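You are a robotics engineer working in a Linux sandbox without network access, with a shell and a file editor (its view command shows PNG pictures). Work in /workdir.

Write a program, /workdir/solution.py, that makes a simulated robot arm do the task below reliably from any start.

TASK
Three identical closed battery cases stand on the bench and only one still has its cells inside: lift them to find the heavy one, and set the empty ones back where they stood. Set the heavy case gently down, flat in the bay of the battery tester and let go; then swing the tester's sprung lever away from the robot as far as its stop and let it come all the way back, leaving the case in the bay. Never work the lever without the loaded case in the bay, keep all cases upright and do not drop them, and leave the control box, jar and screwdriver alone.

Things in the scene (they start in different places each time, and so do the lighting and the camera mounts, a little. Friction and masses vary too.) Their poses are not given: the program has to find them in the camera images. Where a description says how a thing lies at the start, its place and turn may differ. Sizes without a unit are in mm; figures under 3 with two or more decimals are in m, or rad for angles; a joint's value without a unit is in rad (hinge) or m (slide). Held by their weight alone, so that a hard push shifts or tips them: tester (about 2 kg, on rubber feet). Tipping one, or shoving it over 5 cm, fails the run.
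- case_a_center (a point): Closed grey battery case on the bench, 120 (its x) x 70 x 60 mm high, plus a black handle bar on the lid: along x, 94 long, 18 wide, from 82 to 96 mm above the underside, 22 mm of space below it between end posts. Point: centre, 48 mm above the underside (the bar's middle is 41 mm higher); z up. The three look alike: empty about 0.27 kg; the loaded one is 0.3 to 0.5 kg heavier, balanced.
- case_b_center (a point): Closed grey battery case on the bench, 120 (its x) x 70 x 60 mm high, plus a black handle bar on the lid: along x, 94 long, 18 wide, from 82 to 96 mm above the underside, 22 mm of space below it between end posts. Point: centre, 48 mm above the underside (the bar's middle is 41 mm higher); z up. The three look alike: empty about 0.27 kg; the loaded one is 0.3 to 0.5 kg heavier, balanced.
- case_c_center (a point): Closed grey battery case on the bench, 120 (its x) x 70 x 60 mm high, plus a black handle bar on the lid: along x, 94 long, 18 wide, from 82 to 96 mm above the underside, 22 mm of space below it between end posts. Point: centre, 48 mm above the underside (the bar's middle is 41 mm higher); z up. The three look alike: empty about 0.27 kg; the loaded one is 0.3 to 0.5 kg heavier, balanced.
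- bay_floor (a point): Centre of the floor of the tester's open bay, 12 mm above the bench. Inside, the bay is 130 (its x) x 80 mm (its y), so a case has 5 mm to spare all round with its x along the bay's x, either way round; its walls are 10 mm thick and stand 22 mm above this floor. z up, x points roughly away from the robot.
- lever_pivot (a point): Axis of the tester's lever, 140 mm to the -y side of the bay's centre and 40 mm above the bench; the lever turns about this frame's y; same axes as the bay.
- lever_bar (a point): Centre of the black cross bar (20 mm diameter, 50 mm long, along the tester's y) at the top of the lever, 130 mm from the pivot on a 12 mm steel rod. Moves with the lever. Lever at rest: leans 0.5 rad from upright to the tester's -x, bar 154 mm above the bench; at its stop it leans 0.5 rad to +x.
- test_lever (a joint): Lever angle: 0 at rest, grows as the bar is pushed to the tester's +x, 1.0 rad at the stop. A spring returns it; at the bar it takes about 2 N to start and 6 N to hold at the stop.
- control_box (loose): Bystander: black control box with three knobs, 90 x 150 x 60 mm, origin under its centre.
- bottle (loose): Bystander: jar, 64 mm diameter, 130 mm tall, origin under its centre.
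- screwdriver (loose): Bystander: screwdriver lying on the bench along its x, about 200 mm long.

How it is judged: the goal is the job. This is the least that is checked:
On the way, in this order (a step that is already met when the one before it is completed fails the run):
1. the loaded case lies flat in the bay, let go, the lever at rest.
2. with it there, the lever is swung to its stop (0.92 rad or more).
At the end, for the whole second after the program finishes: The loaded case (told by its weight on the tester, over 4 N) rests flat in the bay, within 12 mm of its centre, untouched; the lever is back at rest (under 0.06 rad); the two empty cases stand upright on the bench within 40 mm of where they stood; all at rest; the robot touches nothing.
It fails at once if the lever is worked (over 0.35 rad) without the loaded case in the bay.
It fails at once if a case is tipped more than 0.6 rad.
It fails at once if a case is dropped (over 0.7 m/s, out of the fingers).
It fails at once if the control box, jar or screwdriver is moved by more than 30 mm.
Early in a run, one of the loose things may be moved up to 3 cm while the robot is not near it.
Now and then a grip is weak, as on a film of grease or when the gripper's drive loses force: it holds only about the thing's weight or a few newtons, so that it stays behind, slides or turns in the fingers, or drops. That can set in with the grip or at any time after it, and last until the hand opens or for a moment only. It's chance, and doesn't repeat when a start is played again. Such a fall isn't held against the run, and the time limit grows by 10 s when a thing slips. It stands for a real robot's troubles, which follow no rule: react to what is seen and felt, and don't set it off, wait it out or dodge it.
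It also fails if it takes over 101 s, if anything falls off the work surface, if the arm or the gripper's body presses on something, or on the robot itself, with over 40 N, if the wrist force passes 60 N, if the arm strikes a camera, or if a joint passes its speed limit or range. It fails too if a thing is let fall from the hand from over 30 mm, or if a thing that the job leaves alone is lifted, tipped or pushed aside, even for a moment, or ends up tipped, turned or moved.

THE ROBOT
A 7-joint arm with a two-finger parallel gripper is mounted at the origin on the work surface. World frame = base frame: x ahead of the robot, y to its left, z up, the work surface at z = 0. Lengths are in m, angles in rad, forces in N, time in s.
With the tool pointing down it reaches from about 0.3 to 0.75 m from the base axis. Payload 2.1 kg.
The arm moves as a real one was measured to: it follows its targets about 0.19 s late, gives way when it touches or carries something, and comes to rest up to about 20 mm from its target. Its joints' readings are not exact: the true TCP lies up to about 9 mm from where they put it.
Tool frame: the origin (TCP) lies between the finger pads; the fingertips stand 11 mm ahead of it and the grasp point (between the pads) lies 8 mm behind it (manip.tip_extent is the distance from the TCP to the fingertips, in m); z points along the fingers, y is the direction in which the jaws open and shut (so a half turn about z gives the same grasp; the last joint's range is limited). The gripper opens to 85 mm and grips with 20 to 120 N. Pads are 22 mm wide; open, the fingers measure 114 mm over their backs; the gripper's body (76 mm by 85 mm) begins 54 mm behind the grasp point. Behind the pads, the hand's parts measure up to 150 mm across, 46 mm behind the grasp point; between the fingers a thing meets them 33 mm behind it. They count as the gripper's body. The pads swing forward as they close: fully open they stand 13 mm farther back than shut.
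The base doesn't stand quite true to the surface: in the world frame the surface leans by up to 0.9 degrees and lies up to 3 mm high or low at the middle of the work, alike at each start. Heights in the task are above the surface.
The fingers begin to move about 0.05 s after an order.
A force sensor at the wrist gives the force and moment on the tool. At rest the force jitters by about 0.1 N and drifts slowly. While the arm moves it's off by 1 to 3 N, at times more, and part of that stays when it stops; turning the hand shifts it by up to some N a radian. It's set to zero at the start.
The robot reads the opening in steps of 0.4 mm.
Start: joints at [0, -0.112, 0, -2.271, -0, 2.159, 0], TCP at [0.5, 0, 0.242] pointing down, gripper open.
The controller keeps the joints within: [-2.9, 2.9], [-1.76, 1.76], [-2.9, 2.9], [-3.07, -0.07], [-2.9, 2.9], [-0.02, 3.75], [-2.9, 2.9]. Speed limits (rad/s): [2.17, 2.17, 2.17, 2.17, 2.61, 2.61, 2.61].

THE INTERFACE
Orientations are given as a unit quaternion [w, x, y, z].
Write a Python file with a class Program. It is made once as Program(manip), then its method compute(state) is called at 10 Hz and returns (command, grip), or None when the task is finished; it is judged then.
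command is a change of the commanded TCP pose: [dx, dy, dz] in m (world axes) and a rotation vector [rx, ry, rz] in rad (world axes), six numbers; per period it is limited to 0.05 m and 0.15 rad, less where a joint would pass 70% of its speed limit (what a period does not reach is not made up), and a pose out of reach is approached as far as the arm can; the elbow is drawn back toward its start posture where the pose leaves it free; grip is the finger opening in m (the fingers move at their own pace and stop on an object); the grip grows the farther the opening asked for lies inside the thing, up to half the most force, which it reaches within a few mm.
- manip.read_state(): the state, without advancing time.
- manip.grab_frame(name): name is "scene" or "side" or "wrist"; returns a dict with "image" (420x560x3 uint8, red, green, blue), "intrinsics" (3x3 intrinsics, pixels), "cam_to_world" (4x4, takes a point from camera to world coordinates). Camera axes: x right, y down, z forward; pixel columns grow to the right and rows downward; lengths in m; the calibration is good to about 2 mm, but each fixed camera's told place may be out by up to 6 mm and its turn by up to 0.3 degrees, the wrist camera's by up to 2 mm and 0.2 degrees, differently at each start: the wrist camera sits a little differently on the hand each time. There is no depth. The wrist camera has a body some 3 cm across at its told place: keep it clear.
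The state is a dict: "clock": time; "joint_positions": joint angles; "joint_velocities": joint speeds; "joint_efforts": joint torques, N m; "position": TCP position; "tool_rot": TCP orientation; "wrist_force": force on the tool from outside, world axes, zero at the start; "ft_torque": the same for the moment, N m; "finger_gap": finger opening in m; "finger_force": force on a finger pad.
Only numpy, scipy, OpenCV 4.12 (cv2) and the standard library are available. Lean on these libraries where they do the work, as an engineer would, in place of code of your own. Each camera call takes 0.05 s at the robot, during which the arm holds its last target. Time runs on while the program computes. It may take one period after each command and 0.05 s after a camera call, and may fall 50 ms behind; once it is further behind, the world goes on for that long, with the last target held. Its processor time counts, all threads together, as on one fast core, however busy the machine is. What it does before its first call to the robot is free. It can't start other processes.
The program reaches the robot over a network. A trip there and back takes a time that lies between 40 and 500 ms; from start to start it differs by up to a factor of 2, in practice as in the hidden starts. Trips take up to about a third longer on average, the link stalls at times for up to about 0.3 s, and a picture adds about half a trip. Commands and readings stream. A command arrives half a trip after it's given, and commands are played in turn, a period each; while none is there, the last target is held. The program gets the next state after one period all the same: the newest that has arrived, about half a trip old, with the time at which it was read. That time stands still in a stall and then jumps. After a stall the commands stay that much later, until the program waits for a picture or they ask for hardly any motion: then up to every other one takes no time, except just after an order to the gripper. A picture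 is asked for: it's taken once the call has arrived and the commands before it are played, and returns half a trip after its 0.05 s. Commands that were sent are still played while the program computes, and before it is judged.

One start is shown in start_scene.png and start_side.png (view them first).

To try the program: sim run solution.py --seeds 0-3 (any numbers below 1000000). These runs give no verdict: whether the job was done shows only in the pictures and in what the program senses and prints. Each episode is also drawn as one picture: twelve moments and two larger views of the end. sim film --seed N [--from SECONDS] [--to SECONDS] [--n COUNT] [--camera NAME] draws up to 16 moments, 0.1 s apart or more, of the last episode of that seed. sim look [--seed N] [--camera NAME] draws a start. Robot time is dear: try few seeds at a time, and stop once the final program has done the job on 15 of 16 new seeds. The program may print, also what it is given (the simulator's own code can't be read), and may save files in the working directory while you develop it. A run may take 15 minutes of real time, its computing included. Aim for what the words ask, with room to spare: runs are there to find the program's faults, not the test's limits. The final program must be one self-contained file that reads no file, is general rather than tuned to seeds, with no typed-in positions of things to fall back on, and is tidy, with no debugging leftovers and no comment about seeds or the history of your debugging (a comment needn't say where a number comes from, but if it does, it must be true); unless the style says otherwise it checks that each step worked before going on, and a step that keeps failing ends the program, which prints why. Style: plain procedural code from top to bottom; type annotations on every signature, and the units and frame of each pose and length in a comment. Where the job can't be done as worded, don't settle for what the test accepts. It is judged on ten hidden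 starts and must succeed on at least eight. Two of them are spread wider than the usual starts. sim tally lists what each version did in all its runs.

View /workdir/start_scene.png

View /workdir/start_side.png

```bash
cd /workdir; ls -la; sim --help; sim run --help; sim look --help; sim film --help; nproc; python3 -V
```

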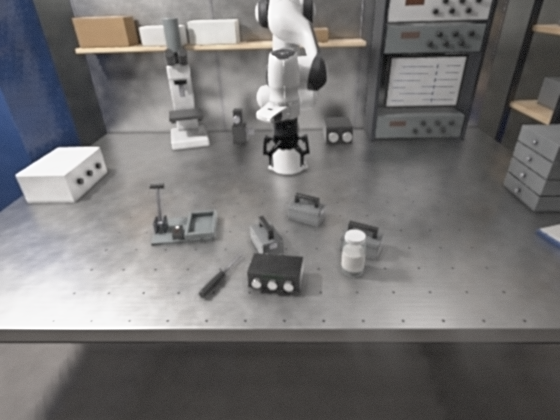

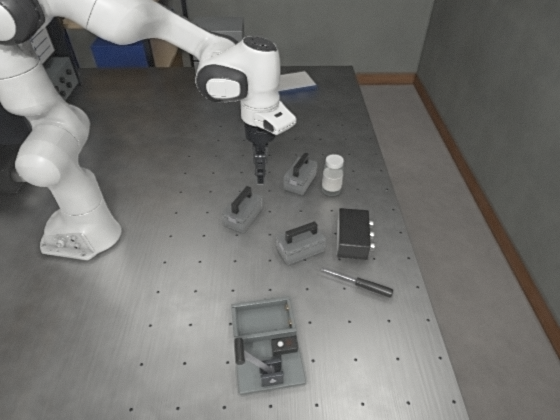

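```text
total 568
drwxr-xr-x  3 agent agent   4096 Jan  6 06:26 .
drwxr-xr-x 23 root  root    4096 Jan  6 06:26 ..
drwxr-xr-x  2 agent agent   4096 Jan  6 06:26 pics
-rw-r--r--  1 agent agent 282105 Jan  1  1970 start_scene.png
-rw-r--r--  1 agent agent 283321 Jan  1  1970 start_side.png
usage: sim [-h] {run,look,film,tally} ...

positional arguments:
  {run,look,film,tally}

options:
  -h, --help            show this help message and exit
usage: sim run [-h] [--seeds SEEDS] [--film] program

positional arguments:
  program

options:
  -h, --help     show this help message and exit
  --seeds SEEDS
  --film
usage: sim look [-h] [--seed SEED] [--camera CAMERA]

options:
  -h, --help       show this help message and exit
  --seed SEED
  --camera CAMERA
usage: sim film [-h] [--seed SEED] [--from START] [--to STOP] [--n N]
                [--camera CAMERA]

options:
  -h, --help       show this help message and exit
  --seed SEED
  --from START
  --to STOP
  --n N
  --camera CAMERA
4
Python 3.13.15
```

```bash
cd /workdir; for s in 1 2 3 4 5 6; do for c in scene side wrist; do sim look --seed $s --camera $c; done; done; ls pics; sim tally; python3 -c "import cv2,scipy,numpy;print(cv2.__version__,scipy.__version__,numpy.__version__)"; pip list 2>/dev/null
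```

```text
picture: /workdir/pics/look_1.png
picture: /workdir/pics/look_2.png
picture: /workdir/pics/look_3.png
picture: /workdir/pics/look_4.png
picture: /workdir/pics/look_5.png
picture: /workdir/pics/look_6.png
picture: /workdir/pics/look_7.png
picture: /workdir/pics/look_8.png
picture: /workdir/pics/look_9.png
picture: /workdir/pics/look_10.png
picture: /workdir/pics/look_11.png
picture: /workdir/pics/look_12.png
picture: /workdir/pics/look_13.png
picture: /workdir/pics/look_14.png
picture: /workdir/pics/look_15.png
picture: /workdir/pics/look_16.png
picture: /workdir/pics/look_17.png
picture: /workdir/pics/look_18.png
look_1.png
look_10.png
look_11.png
look_12.png
look_13.png
look_14.png
look_15.png
look_16.png
look_17.png
look_18.png
look_2.png
look_3.png
look_4.png
look_5.png
look_6.png
look_7.png
look_8.png
look_9.png
no runs yet
4.12.0 1.16.1 2.3.5
```

```bash
cd /workdir; python3 -c "
import cv2,numpy as np
for k in range(2):
  rows=[np.hstack([cv2.imread(f'pics/look_{k*9+r*3+c+1}.png') for c in range(3)]) for r in range(3)]
  cv2.imwrite(f'm{k}.png',np.vstack(rows))
"
```

View /workdir/m0.png

View /workdir/m1.png

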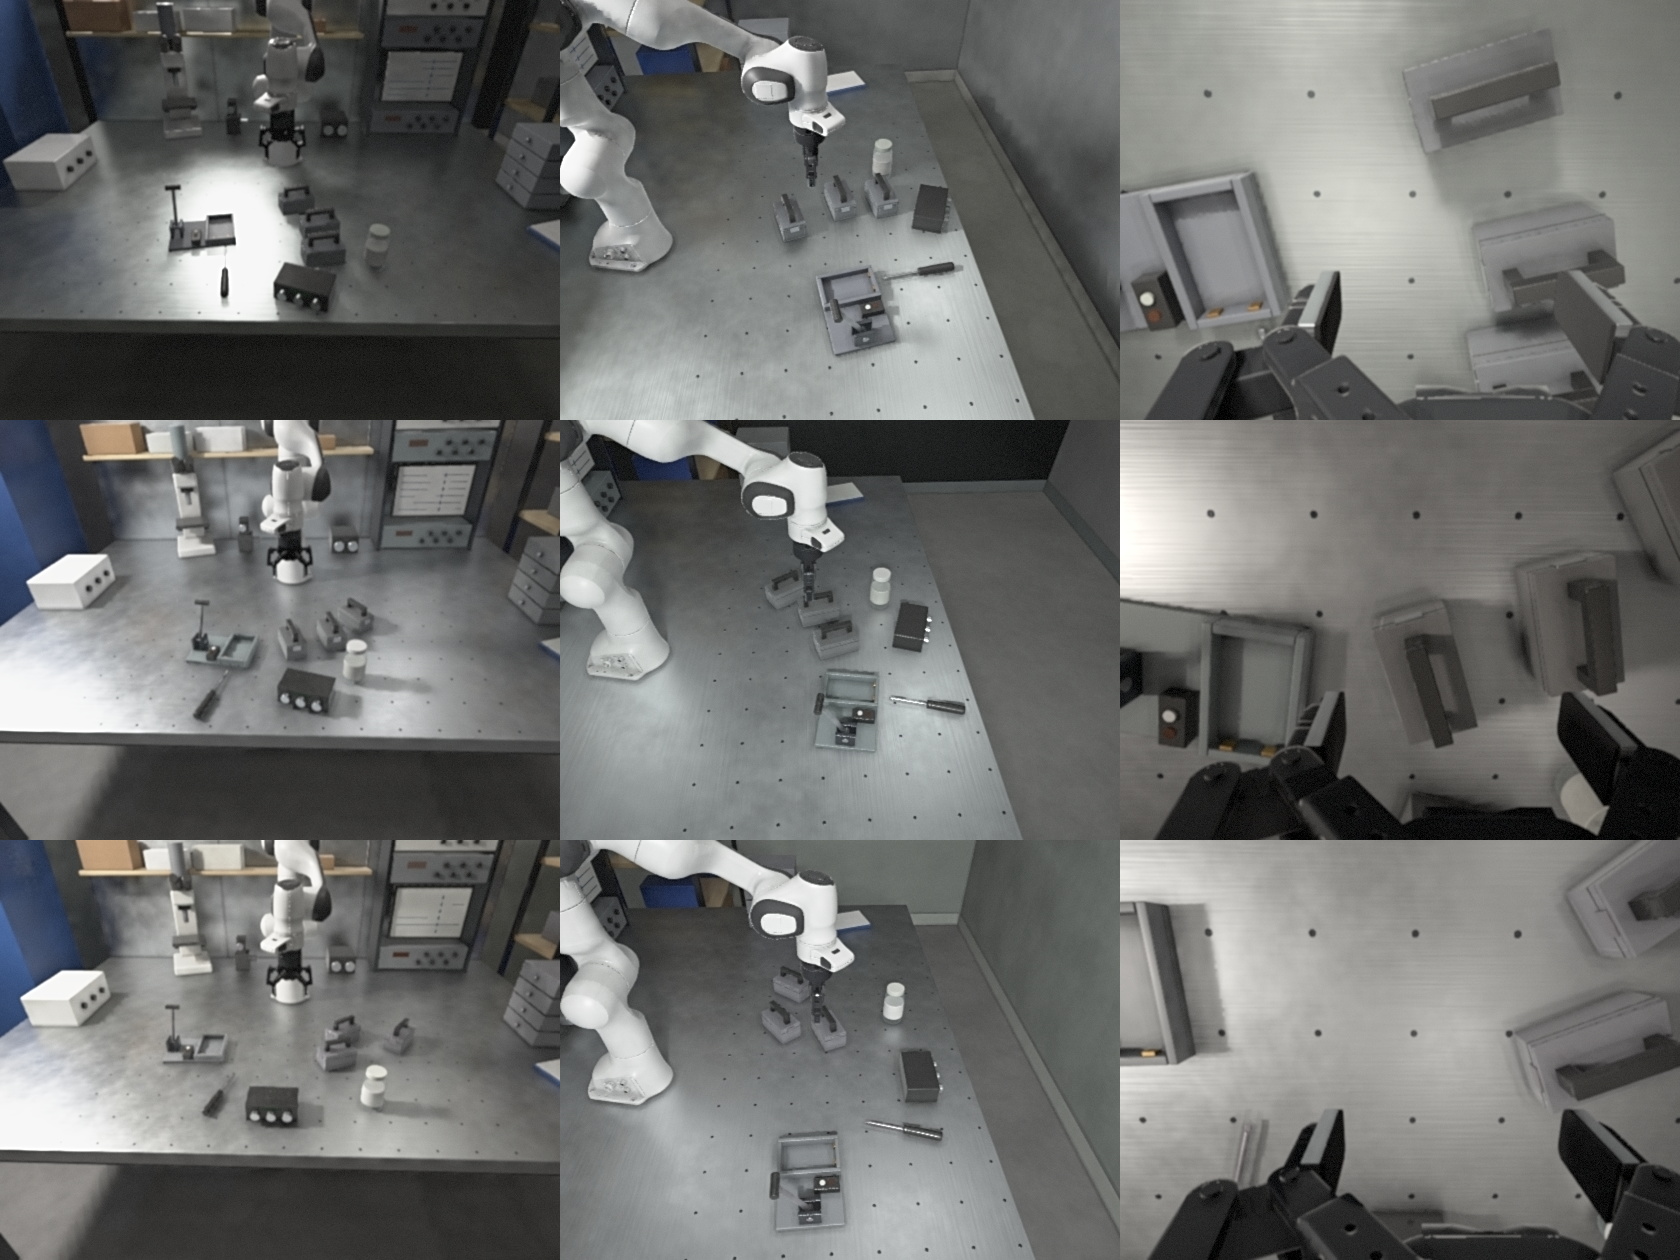

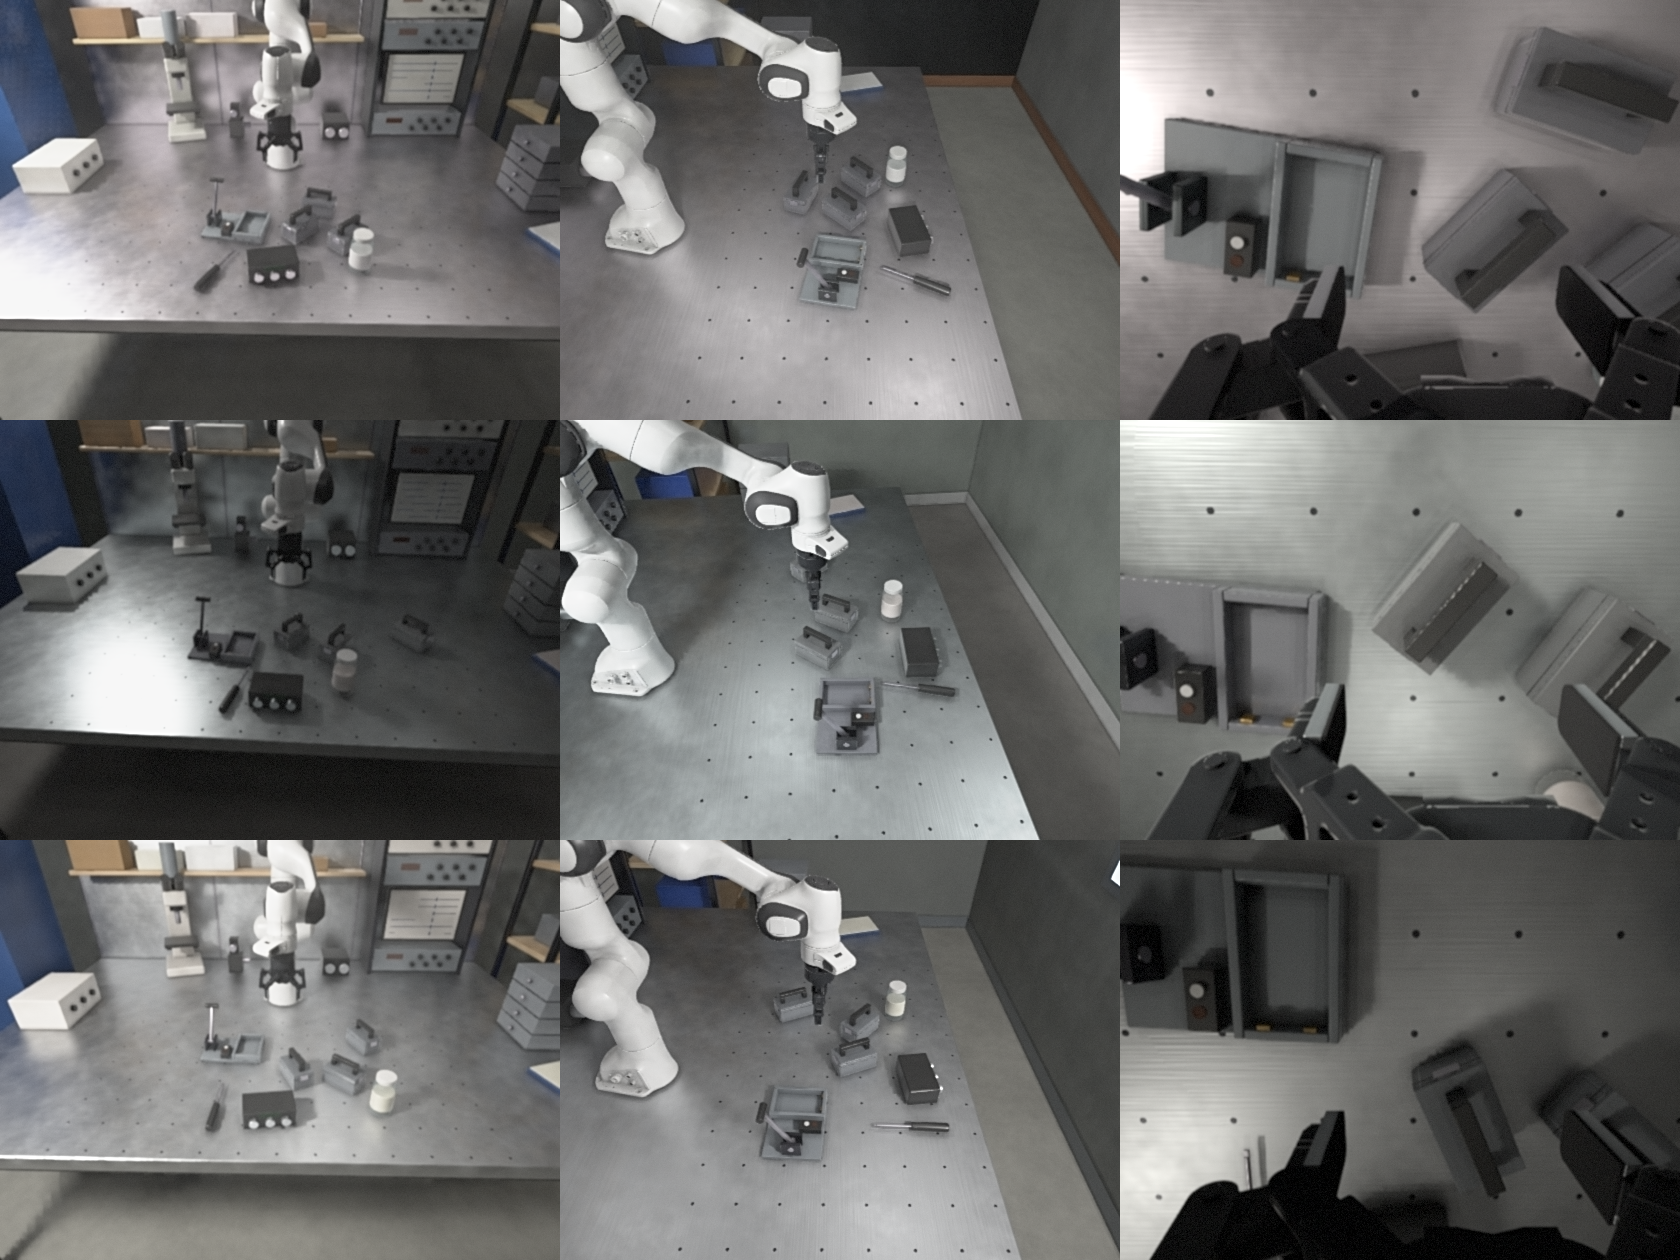

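```bash
mkdir -p /workdir/dev/data; cd /workdir; cat > dev/collect.py <<'E'
import numpy as np, pickle, time, os
from scipy.spatial.transform import Rotation as R
np.set_printoptions(precision=4,suppress=True,linewidth=200)
class Program:
    def __init__(s,m):
        s.m=m; s.g=s.run(); next(s.g); s.log=[]; s.fr=[]
    def compute(s,st):
        try:
            r=s.g.send(st); s.log.append((st,r,s.c.copy())); return r
        except StopIteration:
            n=len(os.listdir('/workdir/dev/data'))
            fn=f'/workdir/dev/data/c{time.time_ns()}.pkl'
            pickle.dump((s.log,s.fr),open(fn,'wb')); print(fn); return None
    def grab(s,n):
        f=s.m.grab_frame(n); s.fr.append((n,f,s.m.read_state())); return f
    def run(s):
        st=yield
        print(st, s.m.tip_extent, [a for a in dir(s.m) if a[0]!='_'])
        s.c=np.array(st['position'])
        for n in ['scene','side','wrist']:
            f=s.grab(n); print(n,f['intrinsics'],f['cam_to_world'],f.keys(),s.m.read_state()['clock'])
        for goal in [(0.55,0.12,0.42),(0.55,-0.2,0.42),(0.52,-0.22,0.26),(0.55,0.15,0.22)]:
            a=s.c.copy(); d=np.array(goal)-a; n=int(np.ceil(np.linalg.norm(d)/0.02))+3
            for i in range(1,n+1):
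                u=i/n; u=u*u*(3-2*u); p=a+d*u; dd=p-s.c; s.c=p
                st=yield np.r_[dd,0,0,0],0.085
            for i in range(12): st=yield np.zeros(6),0.085
            s.grab('wrist')
            if goal[1]==-0.2: s.grab('side'); s.grab('scene')
            print(st['clock'],s.c,st['position'],st['tool_rot'],st['wrist_force'])
E
sim run dev/collect.py --seeds 1-2
```

```text
seed 1: ran (14.66 s)
  peaks (forces smoothed over 0.04 s; joint_speed as a share of its limit): {'wrist_N': 1.04, 'joint_speed': 0.26}
  printed:
    {'clock': 0.0, 'joint_positions': array([ 0.    , -0.108 ,  0.    , -2.2713,  0.    ,  2.1592, -0.    ]), 'joint_velocities': array([-0.0005,  0.0001,  0.0011,  0.0016,  0.0009,  0.0002,  0.0003]), 'joint_efforts': array([ -0.1151, -27.1987,  -0.2293,  22.6803,   0.5768,   2.5387,  -0.0008]), 'position': array([0.4995, 0.    , 0.2403]), 'tool_rot': array([-0.    ,  1.    ,  0.    , -0.0021]), 'wrist_force': array([0., 0., 0.]), 'ft_torque': array([ 0.0025, -0.0057,  0.0017]), 'finger_force': 0.0, 'finger_gap': 0.08523800000000001} 0.011 ['MotionError', 'grab_frame', 'read_state', 'tip_extent']
    scene [[352.7074   0.     283.4493]
     [  0.     352.7074 204.6896]
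     [  0.       0.       1.    ]] [[-0.0105  0.5355 -0.8445  1.531 ]
     [ 0.9999  0.0153 -0.0027  0.0106]
     [ 0.0115 -0.8444 -0.5356  0.7149]
     [ 0.      0.      0.      1.    ]] dict_keys(['image', 'intrinsics', 'cam_to_world']) 0.15
    side [[407.962    0.     280.7886]
     [  0.     407.962  208.3228]
     [  0.       0.       1.    ]] [[ 0.9981 -0.0481  0.039   0.5283]
     [-0.0615 -0.6928  0.7185 -0.8235]
     [-0.0075 -0.7195 -0.6944  0.9058]
     [ 0.      0.      0.      1.    ]] dict_keys(['image', 'intrinsics', 'cam_to_world']) 0.3417
    wrist [[365.2011   0.     281.3844]
     [  0.     365.2011 203.1442]
     [  0.       0.       1.    ]] [[-0.0002  0.9564  0.292   0.4247]
     [ 1.      0.0003 -0.0002 -0.0209]
     [-0.0003  0.292  -0.9564  0.3727]
     [ 0.      0.      0.      1.    ]] dict_keys(['image', 'intrinsics', 'cam_to_world']) 0.5333
    3.2417 [0.55 0.12 0.42] [0.5501 0.1183 0.4151] [-0.0009  0.9999  0.0102  0.006 ] [-0.1366  0.2142  0.0443]
    6.5417 [ 0.55 -0.2   0.42] [ 0.5496 -0.1994  0.4152] [ 0.0065  0.9999 -0.0082  0.0035] [-0.2905  0.1835 -0.0161]
    9.525 [ 0.52 -0.22  0.26] [ 0.5198 -0.2187  0.258 ] [-0.0007  0.9999 -0.0089 -0.0101] [-0.0599 -0.0199  0.0739]
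    13.1167 [0.55 0.15 0.22] [0.5424 0.1487 0.218 ] [-0.0045  0.9999  0.0069 -0.0074] [0.0928 0.1877 0.2298]
    /workdir/dev/data/c1799216948622007342.pkl
seed 2: ran (14.55 s)
  peaks (forces smoothed over 0.04 s; joint_speed as a share of its limit): {'wrist_N': 1.03, 'joint_speed': 0.26}
  printed:
    {'clock': 0.0, 'joint_positions': array([ 0.    , -0.108 ,  0.    , -2.2713, -0.    ,  2.1592,  0.    ]), 'joint_velocities': array([ 0.0005,  0.0004,  0.0008,  0.0005,  0.0008, -0.0001,  0.    ]), 'joint_efforts': array([ -0.1161, -27.2043,  -0.2384,  22.6729,   0.573 ,   2.5368,  -0.0073]), 'position': array([0.4995, 0.    , 0.2403]), 'tool_rot': array([ 0.    ,  1.    ,  0.    , -0.0021]), 'wrist_force': array([0., 0., 0.]), 'ft_torque': array([ 0.0006,  0.0033, -0.0018]), 'finger_force': 0.0, 'finger_gap': 0.08523800000000001} 0.011 ['MotionError', 'grab_frame', 'read_state', 'tip_extent']
    scene [[352.7074   0.     283.4493]
     [  0.     352.7074 204.6896]
     [  0.       0.       1.    ]] [[-0.0439  0.5481 -0.8352  1.5462]
     [ 0.9989  0.0104 -0.0458  0.0417]
     [-0.0164 -0.8363 -0.548   0.7369]
     [ 0.      0.      0.      1.    ]] dict_keys(['image', 'intrinsics', 'cam_to_world']) 0.1333
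    side [[407.962    0.     280.7886]
     [  0.     407.962  208.3228]
     [  0.       0.       1.    ]] [[ 0.9982 -0.024   0.0556  0.525 ]
     [-0.0561 -0.712   0.7    -0.8206]
     [ 0.0228 -0.7018 -0.712   0.928 ]
     [ 0.      0.      0.      1.    ]] dict_keys(['image', 'intrinsics', 'cam_to_world']) 0.3167
    wrist [[365.2011   0.     281.3844]
     [  0.     365.2011 203.1442]
     [  0.       0.       1.    ]] [[-0.0002  0.9564  0.292   0.4247]
     [ 1.      0.0003 -0.0002 -0.0209]
     [-0.0003  0.292  -0.9564  0.3727]
     [ 0.      0.      0.      1.    ]] dict_keys(['image', 'intrinsics', 'cam_to_world']) 0.5
    3.2 [0.55 0.12 0.42] [0.5501 0.1183 0.4151] [-0.0009  0.9999  0.0102  0.006 ] [ 0.0171 -0.1555 -0.009 ]
    6.4833 [ 0.55 -0.2   0.42] [ 0.5496 -0.1995  0.4152] [ 0.0065  0.9999 -0.0082  0.0035] [-0.0445 -0.0776  0.0544]
    9.4333 [ 0.52 -0.22  0.26] [ 0.5198 -0.2187  0.258 ] [-0.0007  0.9999 -0.0089 -0.0101] [0.1519 0.0342 0.0636]
    13.0167 [0.55 0.15 0.22] [0.5424 0.1487 0.218 ] [-0.0045  0.9999  0.0069 -0.0074] [-0.0268 -0.285   0.0277]
    /workdir/dev/data/c1799216951941519354.pkl
seed 1 drawn, picture: /workdir/pics/film_2_1.png
seed 2 drawn, picture: /workdir/pics/film_2_2.png
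2 run
```

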